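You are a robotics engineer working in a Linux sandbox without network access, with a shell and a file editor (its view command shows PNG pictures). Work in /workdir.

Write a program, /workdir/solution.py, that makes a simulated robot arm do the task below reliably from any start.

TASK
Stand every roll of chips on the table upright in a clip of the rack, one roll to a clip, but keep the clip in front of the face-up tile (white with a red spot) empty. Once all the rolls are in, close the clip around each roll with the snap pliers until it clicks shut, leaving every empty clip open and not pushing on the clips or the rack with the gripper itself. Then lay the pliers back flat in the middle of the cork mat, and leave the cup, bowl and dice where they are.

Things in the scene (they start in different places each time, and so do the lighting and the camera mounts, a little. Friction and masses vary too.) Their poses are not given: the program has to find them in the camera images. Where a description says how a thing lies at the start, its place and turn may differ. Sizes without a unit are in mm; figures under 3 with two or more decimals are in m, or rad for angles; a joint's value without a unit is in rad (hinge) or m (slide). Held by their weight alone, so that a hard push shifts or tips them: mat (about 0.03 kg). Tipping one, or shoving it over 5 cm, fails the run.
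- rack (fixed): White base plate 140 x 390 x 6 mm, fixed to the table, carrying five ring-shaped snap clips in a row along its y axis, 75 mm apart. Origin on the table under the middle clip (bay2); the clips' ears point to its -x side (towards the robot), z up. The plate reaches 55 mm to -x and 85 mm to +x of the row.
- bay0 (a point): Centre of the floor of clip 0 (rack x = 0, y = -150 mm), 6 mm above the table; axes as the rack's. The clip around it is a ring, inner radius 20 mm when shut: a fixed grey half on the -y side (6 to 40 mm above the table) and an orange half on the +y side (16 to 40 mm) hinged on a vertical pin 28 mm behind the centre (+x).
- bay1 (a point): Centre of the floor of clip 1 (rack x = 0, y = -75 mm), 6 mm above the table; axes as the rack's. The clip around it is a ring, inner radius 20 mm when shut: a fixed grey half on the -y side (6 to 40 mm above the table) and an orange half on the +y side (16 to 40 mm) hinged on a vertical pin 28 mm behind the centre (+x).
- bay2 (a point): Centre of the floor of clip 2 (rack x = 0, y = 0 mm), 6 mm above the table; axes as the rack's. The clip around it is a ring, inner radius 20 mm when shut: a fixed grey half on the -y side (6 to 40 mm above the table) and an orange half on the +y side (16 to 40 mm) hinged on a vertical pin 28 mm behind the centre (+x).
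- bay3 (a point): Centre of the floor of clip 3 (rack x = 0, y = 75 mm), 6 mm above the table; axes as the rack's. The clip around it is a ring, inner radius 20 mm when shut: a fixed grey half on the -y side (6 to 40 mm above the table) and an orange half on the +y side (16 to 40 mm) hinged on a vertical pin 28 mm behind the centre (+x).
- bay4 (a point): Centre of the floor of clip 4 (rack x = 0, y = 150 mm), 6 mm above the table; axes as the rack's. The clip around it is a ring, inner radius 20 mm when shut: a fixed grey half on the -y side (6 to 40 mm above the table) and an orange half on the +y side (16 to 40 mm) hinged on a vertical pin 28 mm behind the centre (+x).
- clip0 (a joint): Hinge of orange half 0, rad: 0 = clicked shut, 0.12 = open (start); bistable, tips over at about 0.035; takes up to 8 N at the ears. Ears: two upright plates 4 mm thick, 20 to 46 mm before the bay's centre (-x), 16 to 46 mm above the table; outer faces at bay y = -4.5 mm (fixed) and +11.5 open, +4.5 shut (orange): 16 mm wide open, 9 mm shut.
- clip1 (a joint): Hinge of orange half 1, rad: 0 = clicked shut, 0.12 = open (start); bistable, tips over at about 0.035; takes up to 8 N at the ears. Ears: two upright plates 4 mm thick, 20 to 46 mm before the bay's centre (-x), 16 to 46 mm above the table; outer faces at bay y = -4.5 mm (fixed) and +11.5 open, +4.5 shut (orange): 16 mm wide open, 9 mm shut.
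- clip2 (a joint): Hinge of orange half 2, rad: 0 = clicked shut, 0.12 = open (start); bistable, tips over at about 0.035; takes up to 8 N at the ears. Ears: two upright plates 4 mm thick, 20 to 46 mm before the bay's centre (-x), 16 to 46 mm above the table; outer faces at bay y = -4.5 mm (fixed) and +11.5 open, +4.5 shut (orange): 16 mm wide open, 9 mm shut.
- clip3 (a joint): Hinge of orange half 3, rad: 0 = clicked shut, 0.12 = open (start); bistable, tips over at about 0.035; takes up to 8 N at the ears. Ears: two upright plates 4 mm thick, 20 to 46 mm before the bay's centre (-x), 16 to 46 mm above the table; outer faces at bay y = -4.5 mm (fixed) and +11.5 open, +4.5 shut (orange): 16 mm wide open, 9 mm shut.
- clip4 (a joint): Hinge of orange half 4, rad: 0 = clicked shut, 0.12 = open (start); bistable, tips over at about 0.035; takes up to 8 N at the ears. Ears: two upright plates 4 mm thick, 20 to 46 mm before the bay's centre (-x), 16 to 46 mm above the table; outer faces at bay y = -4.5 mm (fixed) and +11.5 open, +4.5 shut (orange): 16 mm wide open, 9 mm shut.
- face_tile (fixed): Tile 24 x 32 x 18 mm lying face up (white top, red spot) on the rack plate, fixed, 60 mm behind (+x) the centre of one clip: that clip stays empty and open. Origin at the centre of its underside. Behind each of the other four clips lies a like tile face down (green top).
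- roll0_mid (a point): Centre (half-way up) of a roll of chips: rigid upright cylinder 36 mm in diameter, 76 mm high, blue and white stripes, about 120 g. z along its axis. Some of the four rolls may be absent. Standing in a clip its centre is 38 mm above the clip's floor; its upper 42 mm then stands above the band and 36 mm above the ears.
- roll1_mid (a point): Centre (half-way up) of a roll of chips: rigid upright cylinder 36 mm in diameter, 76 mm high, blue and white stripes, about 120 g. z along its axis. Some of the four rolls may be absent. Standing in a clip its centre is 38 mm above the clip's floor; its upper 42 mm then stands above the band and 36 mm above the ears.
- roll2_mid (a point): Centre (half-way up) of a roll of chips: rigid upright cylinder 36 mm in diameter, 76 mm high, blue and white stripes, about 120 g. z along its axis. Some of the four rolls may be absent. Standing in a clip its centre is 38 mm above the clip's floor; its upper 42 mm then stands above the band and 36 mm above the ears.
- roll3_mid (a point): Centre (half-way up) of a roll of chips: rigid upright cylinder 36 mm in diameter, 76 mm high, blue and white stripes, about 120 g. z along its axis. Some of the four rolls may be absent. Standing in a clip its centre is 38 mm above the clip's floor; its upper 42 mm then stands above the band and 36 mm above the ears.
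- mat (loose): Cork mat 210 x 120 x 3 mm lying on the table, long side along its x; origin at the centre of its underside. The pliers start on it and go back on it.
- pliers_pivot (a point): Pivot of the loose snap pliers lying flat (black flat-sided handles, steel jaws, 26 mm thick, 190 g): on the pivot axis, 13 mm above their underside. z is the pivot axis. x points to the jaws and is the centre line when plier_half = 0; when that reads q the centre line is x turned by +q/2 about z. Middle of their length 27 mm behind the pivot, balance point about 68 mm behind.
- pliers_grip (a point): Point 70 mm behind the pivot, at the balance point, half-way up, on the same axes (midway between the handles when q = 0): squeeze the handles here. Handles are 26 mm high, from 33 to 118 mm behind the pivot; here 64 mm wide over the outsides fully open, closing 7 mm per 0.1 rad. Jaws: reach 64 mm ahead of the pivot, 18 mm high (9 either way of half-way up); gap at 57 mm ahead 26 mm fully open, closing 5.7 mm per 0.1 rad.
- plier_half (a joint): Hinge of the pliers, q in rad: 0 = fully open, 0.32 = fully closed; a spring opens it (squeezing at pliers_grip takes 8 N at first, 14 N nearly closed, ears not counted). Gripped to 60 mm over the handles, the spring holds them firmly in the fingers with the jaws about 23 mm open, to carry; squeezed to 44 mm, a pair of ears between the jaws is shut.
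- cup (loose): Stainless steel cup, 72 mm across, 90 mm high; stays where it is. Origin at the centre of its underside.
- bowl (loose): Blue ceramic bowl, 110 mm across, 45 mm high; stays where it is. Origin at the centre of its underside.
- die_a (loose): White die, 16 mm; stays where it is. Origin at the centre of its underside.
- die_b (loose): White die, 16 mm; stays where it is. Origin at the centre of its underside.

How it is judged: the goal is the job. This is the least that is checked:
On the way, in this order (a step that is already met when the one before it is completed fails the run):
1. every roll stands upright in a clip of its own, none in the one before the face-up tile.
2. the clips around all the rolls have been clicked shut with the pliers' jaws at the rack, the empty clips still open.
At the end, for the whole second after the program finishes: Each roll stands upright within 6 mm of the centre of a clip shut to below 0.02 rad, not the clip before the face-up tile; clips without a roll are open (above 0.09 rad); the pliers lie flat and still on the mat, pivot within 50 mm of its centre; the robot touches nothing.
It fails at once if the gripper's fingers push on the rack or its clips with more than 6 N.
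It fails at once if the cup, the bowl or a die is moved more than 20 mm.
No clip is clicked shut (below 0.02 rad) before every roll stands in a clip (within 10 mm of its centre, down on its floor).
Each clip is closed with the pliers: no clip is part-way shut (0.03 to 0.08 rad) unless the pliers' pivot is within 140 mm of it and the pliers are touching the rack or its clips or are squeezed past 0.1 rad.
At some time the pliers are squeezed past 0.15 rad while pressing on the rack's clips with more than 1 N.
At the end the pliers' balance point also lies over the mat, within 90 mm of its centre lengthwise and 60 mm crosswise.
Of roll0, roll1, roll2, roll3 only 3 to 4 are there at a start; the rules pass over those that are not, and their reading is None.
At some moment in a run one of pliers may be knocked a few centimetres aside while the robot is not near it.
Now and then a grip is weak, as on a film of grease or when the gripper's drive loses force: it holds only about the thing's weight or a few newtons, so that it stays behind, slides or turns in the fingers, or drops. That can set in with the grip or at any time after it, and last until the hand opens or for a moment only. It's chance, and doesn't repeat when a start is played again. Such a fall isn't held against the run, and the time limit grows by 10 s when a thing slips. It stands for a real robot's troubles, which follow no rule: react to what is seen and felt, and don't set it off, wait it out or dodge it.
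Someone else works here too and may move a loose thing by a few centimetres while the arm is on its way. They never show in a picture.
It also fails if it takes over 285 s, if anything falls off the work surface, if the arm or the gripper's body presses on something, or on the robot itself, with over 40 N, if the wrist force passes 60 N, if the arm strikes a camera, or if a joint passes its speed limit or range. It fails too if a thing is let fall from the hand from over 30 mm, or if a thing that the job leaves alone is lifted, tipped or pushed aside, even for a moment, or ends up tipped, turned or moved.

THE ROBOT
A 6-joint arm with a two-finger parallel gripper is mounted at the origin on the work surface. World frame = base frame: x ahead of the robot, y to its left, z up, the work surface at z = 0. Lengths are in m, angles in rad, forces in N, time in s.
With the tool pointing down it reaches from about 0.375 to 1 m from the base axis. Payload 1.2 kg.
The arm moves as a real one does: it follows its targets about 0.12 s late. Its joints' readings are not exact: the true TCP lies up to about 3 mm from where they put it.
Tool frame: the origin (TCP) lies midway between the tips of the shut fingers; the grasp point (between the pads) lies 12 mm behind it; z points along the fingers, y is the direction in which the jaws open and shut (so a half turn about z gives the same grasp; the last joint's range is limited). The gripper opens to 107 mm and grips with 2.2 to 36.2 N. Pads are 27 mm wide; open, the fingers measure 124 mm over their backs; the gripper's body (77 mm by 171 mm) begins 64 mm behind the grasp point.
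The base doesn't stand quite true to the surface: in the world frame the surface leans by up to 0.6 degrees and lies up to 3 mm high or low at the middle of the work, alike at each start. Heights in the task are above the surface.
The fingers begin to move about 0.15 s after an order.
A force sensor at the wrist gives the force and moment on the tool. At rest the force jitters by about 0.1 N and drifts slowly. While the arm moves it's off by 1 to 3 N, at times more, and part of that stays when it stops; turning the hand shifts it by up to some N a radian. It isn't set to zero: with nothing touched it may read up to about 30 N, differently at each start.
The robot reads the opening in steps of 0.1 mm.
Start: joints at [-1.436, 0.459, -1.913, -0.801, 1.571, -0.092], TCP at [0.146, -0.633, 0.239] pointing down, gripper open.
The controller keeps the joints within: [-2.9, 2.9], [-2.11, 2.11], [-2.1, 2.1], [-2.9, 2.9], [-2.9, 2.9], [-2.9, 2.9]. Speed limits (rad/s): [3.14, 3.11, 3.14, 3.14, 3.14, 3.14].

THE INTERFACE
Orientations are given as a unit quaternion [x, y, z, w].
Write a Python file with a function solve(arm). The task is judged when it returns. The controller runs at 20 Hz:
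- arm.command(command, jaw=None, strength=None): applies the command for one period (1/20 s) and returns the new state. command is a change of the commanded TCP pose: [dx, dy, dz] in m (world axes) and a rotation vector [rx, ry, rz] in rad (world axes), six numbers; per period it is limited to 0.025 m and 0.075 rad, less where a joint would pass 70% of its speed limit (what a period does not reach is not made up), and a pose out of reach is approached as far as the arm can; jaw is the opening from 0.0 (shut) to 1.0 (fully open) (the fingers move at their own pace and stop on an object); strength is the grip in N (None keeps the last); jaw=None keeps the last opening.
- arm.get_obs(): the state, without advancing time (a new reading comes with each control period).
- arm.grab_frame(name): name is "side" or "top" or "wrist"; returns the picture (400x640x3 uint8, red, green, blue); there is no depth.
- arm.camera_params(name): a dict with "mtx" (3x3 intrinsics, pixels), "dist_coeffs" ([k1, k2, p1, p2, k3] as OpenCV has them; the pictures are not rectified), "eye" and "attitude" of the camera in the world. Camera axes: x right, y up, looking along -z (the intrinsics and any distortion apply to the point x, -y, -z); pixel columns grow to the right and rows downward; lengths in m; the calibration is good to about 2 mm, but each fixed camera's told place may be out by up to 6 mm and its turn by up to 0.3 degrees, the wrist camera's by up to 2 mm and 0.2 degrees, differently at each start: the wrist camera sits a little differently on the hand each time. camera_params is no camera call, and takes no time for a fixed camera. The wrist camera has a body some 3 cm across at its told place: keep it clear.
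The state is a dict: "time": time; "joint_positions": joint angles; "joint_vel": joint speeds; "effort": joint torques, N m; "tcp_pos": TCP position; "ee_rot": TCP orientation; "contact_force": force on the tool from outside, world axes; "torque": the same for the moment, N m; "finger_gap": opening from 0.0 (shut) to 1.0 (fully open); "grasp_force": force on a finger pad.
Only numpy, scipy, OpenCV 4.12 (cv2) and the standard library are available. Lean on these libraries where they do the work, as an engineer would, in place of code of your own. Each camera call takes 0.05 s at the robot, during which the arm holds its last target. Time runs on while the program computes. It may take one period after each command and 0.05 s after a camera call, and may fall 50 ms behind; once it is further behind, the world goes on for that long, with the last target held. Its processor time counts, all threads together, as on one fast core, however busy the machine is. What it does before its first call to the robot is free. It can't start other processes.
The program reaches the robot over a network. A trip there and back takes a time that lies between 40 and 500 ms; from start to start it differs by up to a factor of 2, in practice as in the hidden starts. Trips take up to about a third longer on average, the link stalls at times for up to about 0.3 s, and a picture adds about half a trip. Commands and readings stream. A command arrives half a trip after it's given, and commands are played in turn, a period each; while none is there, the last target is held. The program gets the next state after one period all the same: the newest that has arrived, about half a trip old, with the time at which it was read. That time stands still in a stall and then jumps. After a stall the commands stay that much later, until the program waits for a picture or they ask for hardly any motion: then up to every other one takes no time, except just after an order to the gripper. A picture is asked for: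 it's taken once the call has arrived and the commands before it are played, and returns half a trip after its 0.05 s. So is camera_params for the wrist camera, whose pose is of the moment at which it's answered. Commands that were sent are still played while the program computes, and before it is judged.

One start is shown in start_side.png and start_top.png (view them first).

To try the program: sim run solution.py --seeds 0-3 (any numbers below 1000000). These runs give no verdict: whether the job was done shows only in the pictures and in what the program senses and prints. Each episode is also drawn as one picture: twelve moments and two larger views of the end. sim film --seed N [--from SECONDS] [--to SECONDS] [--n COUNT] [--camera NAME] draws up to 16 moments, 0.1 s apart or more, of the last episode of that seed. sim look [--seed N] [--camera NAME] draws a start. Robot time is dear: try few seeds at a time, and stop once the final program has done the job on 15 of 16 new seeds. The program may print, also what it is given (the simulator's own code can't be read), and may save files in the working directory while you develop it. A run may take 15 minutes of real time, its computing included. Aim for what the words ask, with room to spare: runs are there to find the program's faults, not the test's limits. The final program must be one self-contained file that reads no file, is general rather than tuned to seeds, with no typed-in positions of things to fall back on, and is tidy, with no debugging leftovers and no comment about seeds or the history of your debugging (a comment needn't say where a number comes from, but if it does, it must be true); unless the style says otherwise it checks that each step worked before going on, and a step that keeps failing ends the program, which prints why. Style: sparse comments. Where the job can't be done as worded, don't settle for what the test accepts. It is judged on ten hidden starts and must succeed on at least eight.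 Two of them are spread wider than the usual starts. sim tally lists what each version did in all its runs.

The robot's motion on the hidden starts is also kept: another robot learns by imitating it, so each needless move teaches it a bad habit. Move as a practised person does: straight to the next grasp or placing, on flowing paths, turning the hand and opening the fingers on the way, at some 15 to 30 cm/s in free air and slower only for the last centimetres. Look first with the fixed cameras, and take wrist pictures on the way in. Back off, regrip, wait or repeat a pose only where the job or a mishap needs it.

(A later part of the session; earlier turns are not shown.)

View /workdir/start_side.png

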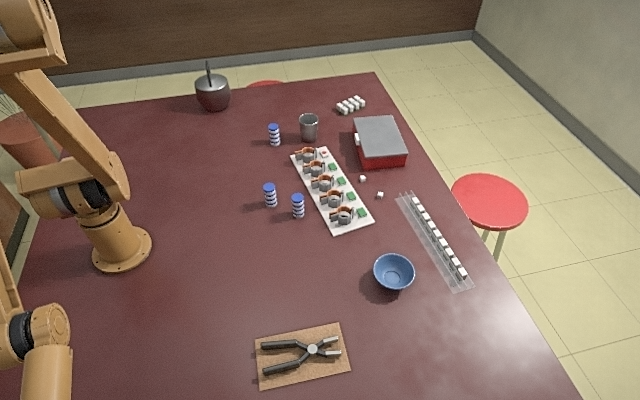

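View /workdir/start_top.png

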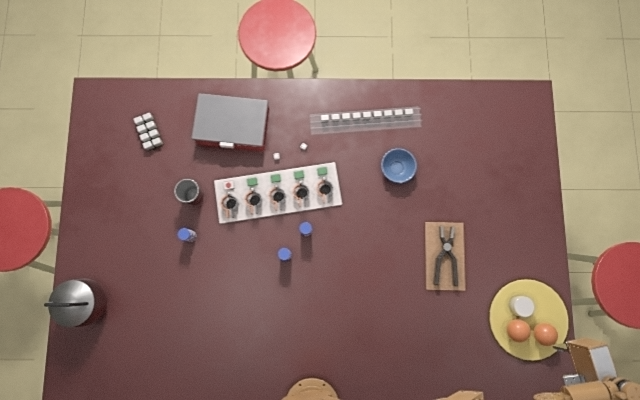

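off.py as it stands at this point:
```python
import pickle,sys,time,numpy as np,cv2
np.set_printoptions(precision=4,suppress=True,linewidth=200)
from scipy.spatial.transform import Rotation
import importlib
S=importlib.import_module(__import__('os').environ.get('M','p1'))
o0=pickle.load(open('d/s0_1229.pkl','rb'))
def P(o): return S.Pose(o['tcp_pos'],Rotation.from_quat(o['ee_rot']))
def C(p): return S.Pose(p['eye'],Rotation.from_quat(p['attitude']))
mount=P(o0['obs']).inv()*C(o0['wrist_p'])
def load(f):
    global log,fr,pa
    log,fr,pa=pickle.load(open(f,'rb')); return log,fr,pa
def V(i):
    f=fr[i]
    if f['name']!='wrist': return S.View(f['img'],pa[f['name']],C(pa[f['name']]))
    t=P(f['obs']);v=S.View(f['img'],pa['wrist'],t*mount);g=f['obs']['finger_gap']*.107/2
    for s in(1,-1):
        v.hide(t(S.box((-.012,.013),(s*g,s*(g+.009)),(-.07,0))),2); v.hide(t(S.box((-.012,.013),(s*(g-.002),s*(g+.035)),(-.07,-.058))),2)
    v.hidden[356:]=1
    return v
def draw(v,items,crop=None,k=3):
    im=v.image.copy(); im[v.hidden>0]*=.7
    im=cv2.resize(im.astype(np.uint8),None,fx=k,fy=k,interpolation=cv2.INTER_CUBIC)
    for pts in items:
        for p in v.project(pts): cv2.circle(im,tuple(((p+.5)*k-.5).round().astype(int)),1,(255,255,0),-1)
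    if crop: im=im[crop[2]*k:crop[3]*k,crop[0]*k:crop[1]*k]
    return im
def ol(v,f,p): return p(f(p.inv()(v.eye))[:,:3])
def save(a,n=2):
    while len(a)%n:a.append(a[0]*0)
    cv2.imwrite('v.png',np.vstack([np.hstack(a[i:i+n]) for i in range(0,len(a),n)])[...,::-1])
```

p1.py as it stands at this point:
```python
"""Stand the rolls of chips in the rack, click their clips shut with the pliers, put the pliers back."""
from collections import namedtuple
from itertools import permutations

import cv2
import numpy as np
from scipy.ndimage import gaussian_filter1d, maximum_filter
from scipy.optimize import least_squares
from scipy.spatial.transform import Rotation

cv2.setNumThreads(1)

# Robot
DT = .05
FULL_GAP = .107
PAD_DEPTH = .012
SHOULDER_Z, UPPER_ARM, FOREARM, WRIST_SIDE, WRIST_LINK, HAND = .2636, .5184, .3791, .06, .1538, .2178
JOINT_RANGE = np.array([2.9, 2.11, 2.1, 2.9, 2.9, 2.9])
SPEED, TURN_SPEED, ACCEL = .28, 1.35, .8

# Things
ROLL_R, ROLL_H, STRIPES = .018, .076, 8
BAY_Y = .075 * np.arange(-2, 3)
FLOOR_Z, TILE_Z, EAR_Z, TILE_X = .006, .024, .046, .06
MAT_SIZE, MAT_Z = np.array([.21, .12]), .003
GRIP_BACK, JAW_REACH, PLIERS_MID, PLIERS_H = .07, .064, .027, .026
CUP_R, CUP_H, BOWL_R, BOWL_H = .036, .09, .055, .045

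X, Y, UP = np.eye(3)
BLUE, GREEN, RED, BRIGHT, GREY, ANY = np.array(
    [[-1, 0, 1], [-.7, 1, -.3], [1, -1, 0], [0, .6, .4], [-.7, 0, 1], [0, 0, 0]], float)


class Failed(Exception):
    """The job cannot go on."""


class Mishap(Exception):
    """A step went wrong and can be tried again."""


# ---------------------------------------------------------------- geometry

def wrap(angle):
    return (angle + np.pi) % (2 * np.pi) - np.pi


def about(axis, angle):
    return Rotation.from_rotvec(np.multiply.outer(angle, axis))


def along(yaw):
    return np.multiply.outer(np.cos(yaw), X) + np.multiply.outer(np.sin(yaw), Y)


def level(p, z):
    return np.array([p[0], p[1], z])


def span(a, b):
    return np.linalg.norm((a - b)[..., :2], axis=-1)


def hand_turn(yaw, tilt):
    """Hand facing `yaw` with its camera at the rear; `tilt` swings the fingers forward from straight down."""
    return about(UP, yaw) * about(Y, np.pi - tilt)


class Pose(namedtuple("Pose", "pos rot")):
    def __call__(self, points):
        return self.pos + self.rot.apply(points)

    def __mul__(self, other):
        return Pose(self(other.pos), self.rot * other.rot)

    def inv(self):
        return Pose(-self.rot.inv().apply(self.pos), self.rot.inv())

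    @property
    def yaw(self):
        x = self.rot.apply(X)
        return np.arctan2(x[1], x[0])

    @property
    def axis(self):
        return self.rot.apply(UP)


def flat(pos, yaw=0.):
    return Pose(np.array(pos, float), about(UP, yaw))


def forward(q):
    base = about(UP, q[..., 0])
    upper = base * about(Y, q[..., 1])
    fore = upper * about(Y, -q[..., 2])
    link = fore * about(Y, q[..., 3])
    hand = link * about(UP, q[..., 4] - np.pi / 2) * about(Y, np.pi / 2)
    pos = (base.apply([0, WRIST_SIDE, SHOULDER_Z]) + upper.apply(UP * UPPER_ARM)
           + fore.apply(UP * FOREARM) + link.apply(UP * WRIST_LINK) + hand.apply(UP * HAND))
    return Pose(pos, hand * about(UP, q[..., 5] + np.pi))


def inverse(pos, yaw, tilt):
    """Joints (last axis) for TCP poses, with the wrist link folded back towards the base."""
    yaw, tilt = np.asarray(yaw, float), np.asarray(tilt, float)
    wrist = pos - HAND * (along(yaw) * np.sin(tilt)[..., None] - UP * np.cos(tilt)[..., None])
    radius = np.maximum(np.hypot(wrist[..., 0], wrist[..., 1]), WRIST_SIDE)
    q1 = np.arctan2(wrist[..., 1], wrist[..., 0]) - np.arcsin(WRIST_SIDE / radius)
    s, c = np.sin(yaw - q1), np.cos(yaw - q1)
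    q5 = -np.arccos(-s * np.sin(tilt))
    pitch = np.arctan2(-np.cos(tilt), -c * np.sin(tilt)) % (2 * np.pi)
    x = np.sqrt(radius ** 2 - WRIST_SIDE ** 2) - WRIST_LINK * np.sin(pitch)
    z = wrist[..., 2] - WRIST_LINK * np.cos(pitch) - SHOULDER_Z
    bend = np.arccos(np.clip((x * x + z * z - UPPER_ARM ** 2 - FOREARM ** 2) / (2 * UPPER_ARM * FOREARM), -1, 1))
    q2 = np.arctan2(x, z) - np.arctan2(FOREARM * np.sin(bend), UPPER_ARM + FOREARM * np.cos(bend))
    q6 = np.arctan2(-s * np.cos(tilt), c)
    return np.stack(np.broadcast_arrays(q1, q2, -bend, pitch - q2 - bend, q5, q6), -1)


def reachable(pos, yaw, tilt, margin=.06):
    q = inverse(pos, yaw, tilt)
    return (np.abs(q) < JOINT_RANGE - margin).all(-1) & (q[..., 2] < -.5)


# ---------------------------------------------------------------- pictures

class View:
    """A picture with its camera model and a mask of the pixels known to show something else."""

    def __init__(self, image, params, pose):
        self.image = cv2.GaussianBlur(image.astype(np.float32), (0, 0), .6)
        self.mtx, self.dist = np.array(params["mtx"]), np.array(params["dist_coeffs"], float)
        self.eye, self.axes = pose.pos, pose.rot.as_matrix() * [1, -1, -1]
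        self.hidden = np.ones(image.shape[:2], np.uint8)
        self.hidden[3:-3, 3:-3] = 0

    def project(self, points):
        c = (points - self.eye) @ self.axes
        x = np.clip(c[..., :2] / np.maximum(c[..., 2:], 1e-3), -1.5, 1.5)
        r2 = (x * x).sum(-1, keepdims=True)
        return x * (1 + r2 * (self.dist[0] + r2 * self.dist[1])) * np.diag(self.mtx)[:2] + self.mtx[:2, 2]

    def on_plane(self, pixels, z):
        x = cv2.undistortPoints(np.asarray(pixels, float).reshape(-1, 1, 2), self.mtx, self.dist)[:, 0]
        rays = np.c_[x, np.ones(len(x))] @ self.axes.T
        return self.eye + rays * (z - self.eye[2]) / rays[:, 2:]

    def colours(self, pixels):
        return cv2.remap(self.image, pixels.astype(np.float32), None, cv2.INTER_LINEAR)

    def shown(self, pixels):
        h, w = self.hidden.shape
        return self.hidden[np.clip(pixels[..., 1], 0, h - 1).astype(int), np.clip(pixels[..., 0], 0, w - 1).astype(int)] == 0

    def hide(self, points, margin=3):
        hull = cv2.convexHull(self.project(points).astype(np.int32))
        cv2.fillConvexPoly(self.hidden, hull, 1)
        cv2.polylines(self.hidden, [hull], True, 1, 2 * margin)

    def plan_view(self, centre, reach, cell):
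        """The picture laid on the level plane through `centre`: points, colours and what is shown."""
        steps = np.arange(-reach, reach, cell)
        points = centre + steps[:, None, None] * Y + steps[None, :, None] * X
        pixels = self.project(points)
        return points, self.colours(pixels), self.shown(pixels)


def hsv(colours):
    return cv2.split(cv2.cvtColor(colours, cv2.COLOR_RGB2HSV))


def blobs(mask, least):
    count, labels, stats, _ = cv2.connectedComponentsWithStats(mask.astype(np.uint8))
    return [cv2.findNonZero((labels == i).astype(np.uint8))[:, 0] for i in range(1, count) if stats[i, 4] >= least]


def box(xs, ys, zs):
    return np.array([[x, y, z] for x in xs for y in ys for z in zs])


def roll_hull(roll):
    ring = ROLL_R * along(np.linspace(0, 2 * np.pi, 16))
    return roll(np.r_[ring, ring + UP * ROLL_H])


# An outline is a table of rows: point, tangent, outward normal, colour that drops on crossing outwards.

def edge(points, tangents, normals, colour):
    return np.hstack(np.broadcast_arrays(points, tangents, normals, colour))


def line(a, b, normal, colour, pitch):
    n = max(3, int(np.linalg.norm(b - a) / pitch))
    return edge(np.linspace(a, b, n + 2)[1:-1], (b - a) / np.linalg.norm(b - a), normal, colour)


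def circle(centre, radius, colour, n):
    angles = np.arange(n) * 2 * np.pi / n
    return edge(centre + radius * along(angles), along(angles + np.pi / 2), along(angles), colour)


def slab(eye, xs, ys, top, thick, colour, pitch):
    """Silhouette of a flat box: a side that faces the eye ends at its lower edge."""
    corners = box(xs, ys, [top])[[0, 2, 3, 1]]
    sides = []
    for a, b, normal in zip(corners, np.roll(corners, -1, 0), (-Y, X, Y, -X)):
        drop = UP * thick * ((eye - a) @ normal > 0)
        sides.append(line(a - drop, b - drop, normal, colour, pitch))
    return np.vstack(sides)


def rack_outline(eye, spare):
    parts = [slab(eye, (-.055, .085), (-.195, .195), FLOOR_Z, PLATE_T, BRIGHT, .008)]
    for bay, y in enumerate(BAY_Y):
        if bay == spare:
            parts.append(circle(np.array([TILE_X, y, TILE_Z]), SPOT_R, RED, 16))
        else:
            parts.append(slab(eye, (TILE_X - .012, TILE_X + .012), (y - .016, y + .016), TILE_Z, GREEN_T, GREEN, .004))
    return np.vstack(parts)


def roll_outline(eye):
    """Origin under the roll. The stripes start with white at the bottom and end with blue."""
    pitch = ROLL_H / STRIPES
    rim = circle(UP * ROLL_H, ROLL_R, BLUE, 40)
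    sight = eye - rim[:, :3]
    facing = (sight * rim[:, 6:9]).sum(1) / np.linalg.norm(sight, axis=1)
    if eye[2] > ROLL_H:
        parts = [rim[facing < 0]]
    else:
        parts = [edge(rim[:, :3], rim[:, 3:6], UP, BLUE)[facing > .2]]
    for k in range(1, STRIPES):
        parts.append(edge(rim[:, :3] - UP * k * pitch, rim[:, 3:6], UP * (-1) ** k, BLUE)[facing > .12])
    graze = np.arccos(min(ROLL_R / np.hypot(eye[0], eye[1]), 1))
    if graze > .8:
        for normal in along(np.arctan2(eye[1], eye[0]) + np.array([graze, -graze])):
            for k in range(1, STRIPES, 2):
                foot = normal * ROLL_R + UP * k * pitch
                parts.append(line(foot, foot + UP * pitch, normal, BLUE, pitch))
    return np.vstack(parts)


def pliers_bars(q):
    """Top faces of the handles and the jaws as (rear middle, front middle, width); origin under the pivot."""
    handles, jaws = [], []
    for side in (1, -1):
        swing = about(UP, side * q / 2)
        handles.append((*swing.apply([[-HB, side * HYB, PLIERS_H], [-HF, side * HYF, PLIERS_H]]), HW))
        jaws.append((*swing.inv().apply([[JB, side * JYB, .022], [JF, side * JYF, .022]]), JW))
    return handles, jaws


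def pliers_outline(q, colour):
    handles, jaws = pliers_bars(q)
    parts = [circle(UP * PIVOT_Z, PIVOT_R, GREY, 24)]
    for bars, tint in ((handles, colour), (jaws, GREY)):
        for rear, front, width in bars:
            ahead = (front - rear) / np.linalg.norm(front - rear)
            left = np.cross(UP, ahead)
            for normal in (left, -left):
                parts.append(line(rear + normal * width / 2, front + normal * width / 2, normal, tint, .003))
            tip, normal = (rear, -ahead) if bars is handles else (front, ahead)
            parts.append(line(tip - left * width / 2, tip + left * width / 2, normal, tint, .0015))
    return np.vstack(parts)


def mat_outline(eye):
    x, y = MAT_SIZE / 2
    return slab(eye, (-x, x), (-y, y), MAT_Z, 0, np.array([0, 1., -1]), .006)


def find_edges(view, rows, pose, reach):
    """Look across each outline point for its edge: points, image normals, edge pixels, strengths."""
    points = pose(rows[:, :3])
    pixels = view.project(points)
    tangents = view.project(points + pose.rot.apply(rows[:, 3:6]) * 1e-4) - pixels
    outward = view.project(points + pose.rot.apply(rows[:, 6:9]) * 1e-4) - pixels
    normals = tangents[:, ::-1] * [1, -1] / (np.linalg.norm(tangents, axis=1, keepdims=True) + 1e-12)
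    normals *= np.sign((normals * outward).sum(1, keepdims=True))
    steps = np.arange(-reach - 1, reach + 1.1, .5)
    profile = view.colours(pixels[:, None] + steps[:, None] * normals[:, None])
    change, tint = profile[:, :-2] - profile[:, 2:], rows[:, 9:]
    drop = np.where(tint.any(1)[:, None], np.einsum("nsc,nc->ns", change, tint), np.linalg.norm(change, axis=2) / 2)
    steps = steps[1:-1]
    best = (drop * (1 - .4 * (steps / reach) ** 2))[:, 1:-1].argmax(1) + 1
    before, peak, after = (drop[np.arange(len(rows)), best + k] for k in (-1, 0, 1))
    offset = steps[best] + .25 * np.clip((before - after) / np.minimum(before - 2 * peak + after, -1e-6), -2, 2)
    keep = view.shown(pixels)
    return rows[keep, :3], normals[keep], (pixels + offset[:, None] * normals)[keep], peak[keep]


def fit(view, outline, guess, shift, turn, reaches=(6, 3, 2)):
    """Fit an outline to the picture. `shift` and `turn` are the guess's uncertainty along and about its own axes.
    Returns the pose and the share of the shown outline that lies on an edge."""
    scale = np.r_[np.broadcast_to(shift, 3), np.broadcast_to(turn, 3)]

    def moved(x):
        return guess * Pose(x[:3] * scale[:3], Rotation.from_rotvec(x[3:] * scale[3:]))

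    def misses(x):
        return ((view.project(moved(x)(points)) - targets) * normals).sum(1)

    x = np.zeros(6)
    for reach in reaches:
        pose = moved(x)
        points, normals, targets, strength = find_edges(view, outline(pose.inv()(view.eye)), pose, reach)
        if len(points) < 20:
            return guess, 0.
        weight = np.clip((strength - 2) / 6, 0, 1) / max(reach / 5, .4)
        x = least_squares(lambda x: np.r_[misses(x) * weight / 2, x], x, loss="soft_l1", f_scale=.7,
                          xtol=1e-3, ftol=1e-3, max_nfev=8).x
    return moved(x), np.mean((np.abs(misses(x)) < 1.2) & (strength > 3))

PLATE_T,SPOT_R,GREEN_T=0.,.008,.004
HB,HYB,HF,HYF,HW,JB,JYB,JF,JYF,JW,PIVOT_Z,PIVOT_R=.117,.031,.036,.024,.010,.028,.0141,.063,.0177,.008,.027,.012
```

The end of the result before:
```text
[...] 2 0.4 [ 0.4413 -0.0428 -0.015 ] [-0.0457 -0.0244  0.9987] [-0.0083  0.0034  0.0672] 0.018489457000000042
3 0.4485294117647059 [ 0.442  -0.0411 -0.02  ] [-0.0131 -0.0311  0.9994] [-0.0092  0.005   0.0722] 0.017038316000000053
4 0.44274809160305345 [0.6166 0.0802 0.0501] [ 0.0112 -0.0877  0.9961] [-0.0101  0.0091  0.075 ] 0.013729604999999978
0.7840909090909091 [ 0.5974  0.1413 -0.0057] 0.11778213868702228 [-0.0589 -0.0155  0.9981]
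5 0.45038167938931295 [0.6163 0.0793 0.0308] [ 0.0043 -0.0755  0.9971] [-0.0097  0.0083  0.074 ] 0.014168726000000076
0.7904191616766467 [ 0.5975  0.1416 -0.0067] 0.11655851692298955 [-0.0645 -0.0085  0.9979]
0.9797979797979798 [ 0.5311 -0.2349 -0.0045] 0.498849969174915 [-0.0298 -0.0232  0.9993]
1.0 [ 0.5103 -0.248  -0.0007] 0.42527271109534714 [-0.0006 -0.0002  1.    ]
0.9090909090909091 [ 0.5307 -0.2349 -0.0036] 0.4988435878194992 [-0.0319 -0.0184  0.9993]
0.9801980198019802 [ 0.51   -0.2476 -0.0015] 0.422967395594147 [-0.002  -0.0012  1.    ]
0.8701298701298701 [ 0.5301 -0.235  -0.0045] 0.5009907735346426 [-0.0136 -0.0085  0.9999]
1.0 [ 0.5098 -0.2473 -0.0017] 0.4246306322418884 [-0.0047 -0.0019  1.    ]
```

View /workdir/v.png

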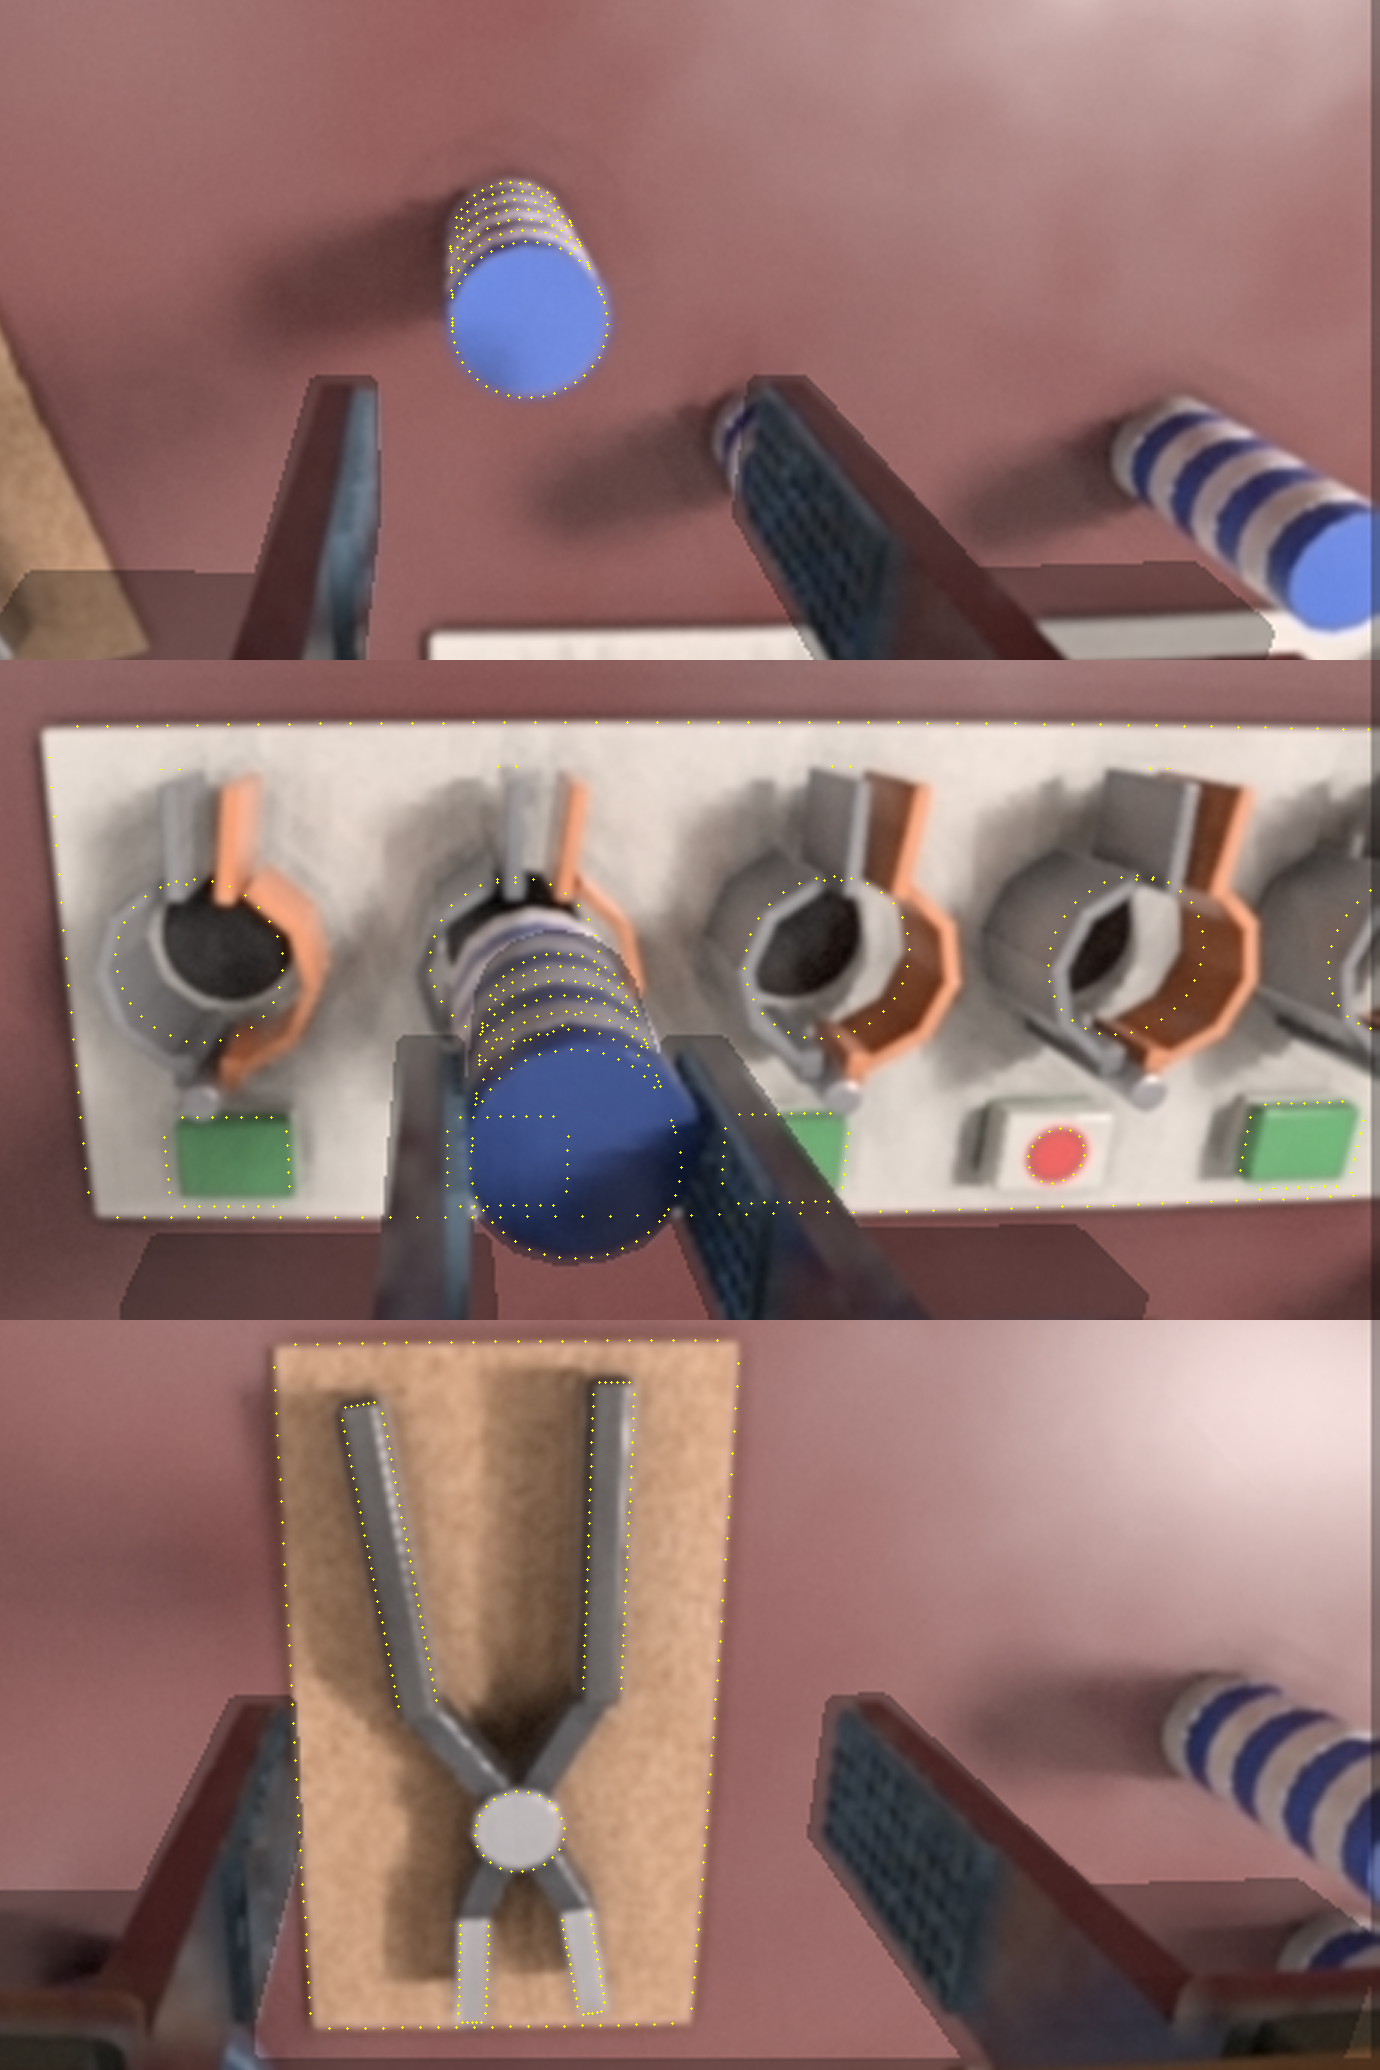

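```bash
cd /workdir; cat > a.py <<'E'
from off import *
from p1 import *
log,fr,pa=load('d/r22072_4058.pkl')
ims=[]
for i in (1,2,3,5):
    v=V(i)
    g=flat([.4333,-.047,-.002]) if i<4 else P(fr[i]['obs'])*P(fr[3]['obs']).inv()*r3
    f=lambda e:circle(UP*ROLL_H,ROLL_R,BLUE,60)
    r,s=fit(v,f,g,(.01,.01,.0001),.0001,(15,8,5,3,2));print(i,s,r.pos,r.axis,P(fr[i]['obs']).inv()(r.pos))
    if i==3:r3=r
    e=r.inv()(v.eye);a=np.arctan2(e[1],e[0])
    A,Z=np.meshgrid(np.linspace(a-1.4,a+1.4,300),np.arange(.09,-.01,-.0002))
    im=v.colours(v.project(r((along(A)*ROLL_R+Z[...,None]*UP).reshape(-1,3)).reshape(*A.shape,3))).astype(np.uint8)
    for k in range(9): im[int((.09-k*.0095)/.0002),::4]=(255,255,0)
    c=cv2.resize(draw(v,[ol(v,f,r),ol(v,roll_outline,r)],(310,435,180,305) if i>1 else (290,415,150,275),4),(500,500))
    ims.append(np.hstack([im[:500],c]))
save(ims)
E
python3 a.py
```

View /workdir/v.png

```text
1 1.0 [ 0.4292 -0.0483 -0.002 ] [-0. -0.  1.] [ 0.0044 -0.0007  0.1323]
2 0.95 [ 0.4289 -0.0481 -0.002 ] [-0.  0.  1.] [ 0.0046 -0.0005  0.0542]
3 1.0 [ 0.4287 -0.0467 -0.002 ] [-0.  0.  1.] [0.0046 0.0008 0.0542]
5 0.9210526315789473 [0.6029 0.0703 0.0506] [ 0.0006 -0.0001  1.    ] [0.0047 0.0009 0.0541]
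```

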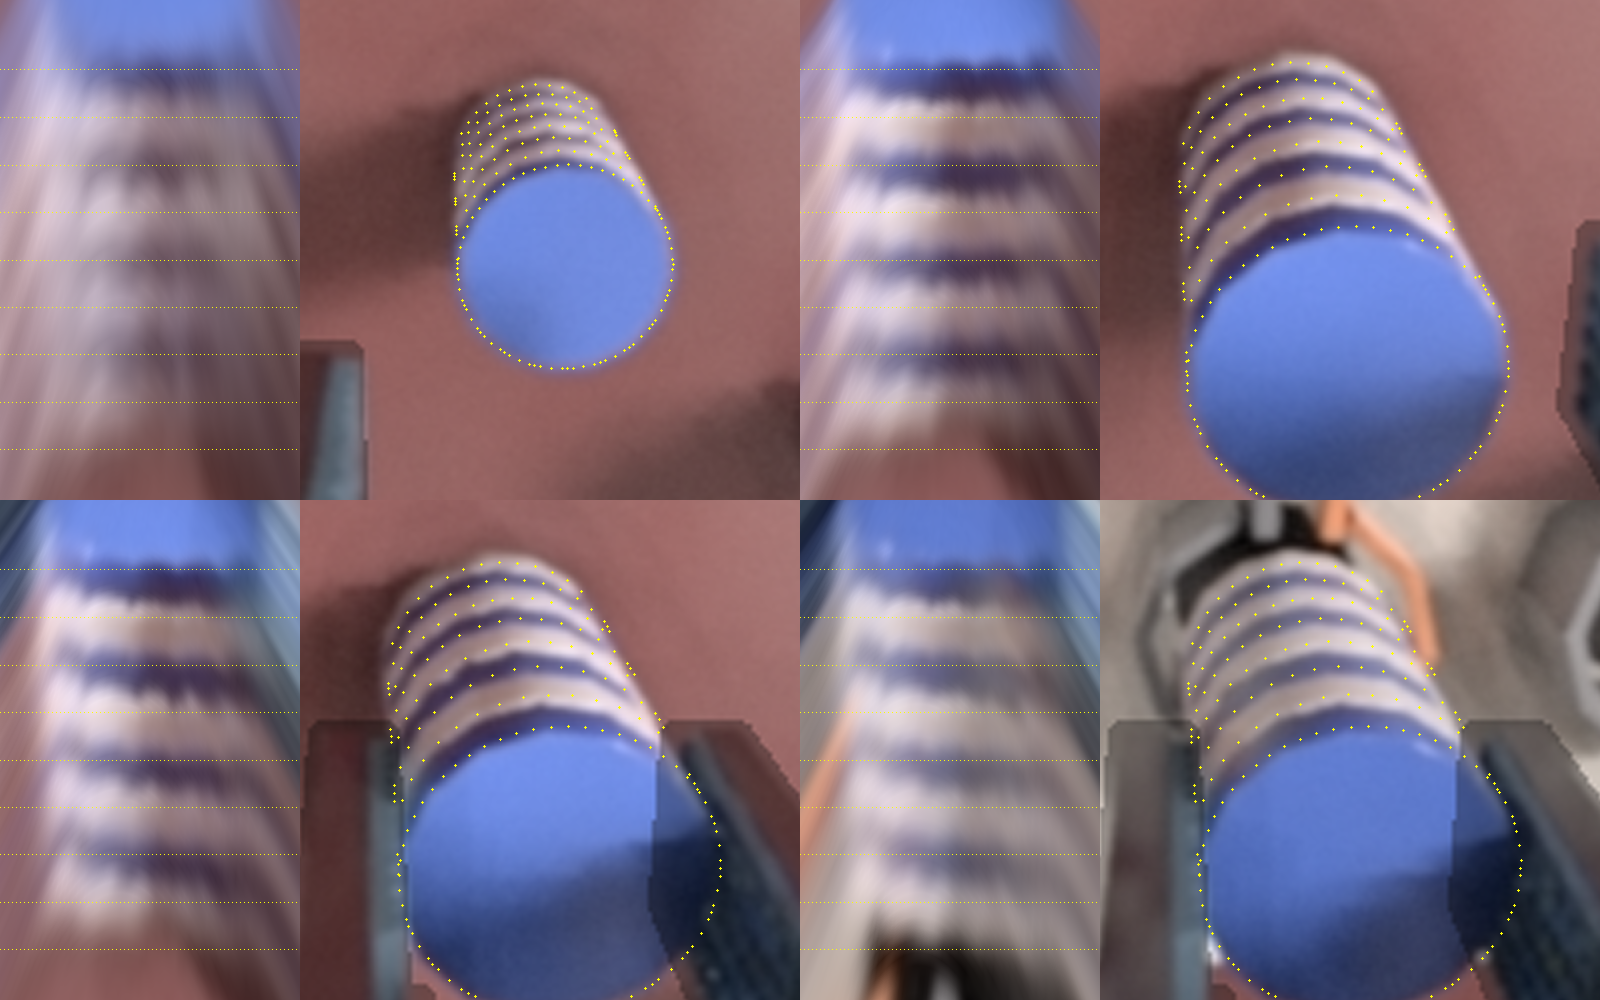

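```bash
cd /workdir; python3 - <<'E'
s=open('p1.py').read()
a=s.index('def roll_outline');b=s.index('def pliers_bars')
s=s[:a]+'''def rim_outline(eye):
    return circle(UP * ROLL_H, ROLL_R, BLUE, 60)


def roll_outline(eye):
    """Origin under the roll: the far half of the top's rim and the near half of each white band."""
    rim = rim_outline(eye)
    sight = eye - rim[:, :3]
    facing = (sight * rim[:, 6:9]).sum(1) / np.linalg.norm(sight, axis=1)
    parts = [rim[facing < 0]]
    for z in BAND_Z:
        for side in (1, -1):
            band = circle(UP * (z + side * BAND_HALF), BAND_R, ANY, 60)
            parts.append(edge(band[:, :3], band[:, 3:6], side * UP, STRIPE)[facing > .15][::2])
    return np.vstack(parts[:2] + parts[3:])


'''+s[b:]
s=s.replace("ROLL_R, ROLL_H, STRIPES = .018, .076, 8","ROLL_R, ROLL_H = .018, .076\nBAND_Z = ROLL_H * (np.arange(4) + .5) / 4")
s=s.replace("(TILE_X - .012, TILE_X + .012), (y - .016, y + .016), TILE_Z","(TILE_X - GX, TILE_X + GX), (y - GY, y + GY), GZ").replace("[TILE_X, y, TILE_Z]","[TILE_X, y, GZ]")
s+="BAND_HALF,BAND_R,GX,GY,GZ=.0045,.0184,.0105,.0145,.024\nSTRIPE=np.array([1.,0,-.3])\n"
open('p1.py','w').write(s)
E
cat > cal.py <<'E'
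from off import *
from p1 import *
import p1
def cal(items,names,sig=.002,turn=.004,free=1):
    # items: (view, outline, pose, zsigma)
    x0=np.array([getattr(p1,n) for n in names]);n=len(names)
    x=np.zeros(n+6*len(items))
    def setp(x):
        for k,v in zip(names,x0+x[:n]*1e-3): setattr(p1,k,v)
    def pose(x,j): d=x[n+6*j:n+6*j+6]*1e-3; return items[j][2]*Pose(d[:3],Rotation.from_rotvec(d[3:]))
    for reach in (3,2,2,2):
        setp(x);E=[]
        for j,(v,f,_,_) in enumerate(items):
            p=pose(x,j);e=p.inv()(v.eye);rows=f(e);keep=v.shown(v.project(p(rows[:,:3])))
            E.append((e,keep,find_edges(v,rows,p,reach)))
        def res(x):
            setp(x);r=[x[:n]*1e-3/sig*.3]
            for j,(v,f,_,zs) in enumerate(items):
                e,keep,(_,N,T,W)=E[j];rows=f(e)
                if len(rows)!=len(keep): rows=np.resize(rows,(len(keep),12))
                r+=[((v.project(pose(x,j)(rows[keep,:3]))-T)*N).sum(1)*np.clip((W-2)/6,0,1),x[n+6*j:n+6*j+6]*1e-3/np.array([.01,.01,zs,turn,turn,.1])]
            return np.concatenate(r)
        o=least_squares(res,x,loss='soft_l1',f_scale=.3,max_nfev=15);x=o.x
    setp(x);print(dict(zip(names,((x0+x[:n]*1e-3)*1e3).round(2).tolist())),np.median(abs(o.fun)))
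    for j in range(len(items)): p=pose(x,j);print(p.pos,p.yaw,p.axis)
    return [pose(x,j) for j in range(len(items))]
if __name__=='__main__':
  log,fr,pa=load('d/r22072_4058.pkl')
  it=[(V(2),roll_outline,flat([.4289,-.0481,-.002]),.003),(V(3),roll_outline,flat([.4287,-.0467,-.002]),.003),(V(5),roll_outline,flat([.6029,.0703,.0506]),.003)]
  r=cal(it,['BAND_HALF','BAND_R']);ims=[draw(it[2][0],[ol(it[2][0],roll_outline,r[2])],(180,640,110,330))]
  it=[];f=lambda e:rack_outline(e,3)
  for i in(4,5):
    v=V(i);v.hide(roll_hull(P(fr[i]['obs'])*P(fr[5]['obs']).inv()*r[2]));k,s=fit(v,f,flat([.5994,.1446,0],.1096),.006,.003,(10,5,2,2));it.append((v,f,k,.01))
  r=cal(it,['GX','GY','GZ','GREEN_T','SPOT_R','PLATE_T']);k=r[1];its=[ol(v,f,k)]
  for y in BAY_Y: its.append(k(circle(np.array([0,y,.04]),.02,ANY,30)[:,:3]));its.append(k(box((-.046,-.02),(y-.0045,y-.0005),[.046])))
  ims.append(draw(v,its,(180,640,110,330)))
  f=lambda e:pliers_outline(0,GREY)
  it=[(V(i),f,fit(V(i),f,flat([.527,-.238,z],.5),(.005,.005,.0001),(.0001,.0001,.05),(8,5,3,2))[0],.0001) for i,z in((6,.0022),(7,.0015),(8,.0013))]
  r=cal(it,'HB,HYB,HF,HYF,HW,JB,JYB,JF,JYF,JW,PIVOT_Z,PIVOT_R'.split(','),turn=.001)
  ims.append(draw(V(7),[ol(V(7),f,r[1])],(180,640,110,360)))
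  cv2.imwrite('v.png',np.vstack(ims)[...,::-1])
E
python3 cal.py
```

View /workdir/v.png

```text
{'BAND_HALF': 5.42, 'BAND_R': 18.32} 0.3089776081021456
[ 0.4293 -0.0482 -0.0022] 0.001601986900534178 [-0.0052 -0.0007  1.    ]
[ 0.4292 -0.0477 -0.0016] -0.001272787701376384 [-0.0096  0.0007  1.    ]
[0.6035 0.0694 0.0507] -0.0004946478461004334 [-0.0081  0.0004  1.    ]
{'GX': 10.64, 'GY': 14.92, 'GZ': 18.87, 'GREEN_T': 4.63, 'SPOT_R': 8.27, 'PLATE_T': 1.86} 0.11848401725922364
[ 0.5966  0.1428 -0.0008] 0.11755478170937116 [-0.0135 -0.0074  0.9999]
[ 0.5965  0.1429 -0.0014] 0.11712278214537974 [-0.019  -0.0061  0.9998]
{'HB': 116.73, 'HYB': 30.57, 'HF': 36.02, 'HYF': 23.78, 'HW': 9.64, 'JB': 28.0, 'JYB': 14.15, 'JF': 63.08, 'JYF': 17.76, 'JW': 8.27, 'PIVOT_Z': 26.85, 'PIVOT_R': 12.02} 0.47741160448146486
[ 0.5284 -0.2367  0.0011] 0.5001884297072468 [-0. -0.  1.]
[ 0.5288 -0.2362 -0.0004] 0.5008999803280267 [-0. -0.  1.]
[ 0.5289 -0.2357 -0.0025] 0.5006932809734804 [ 0. -0.  1.]
```

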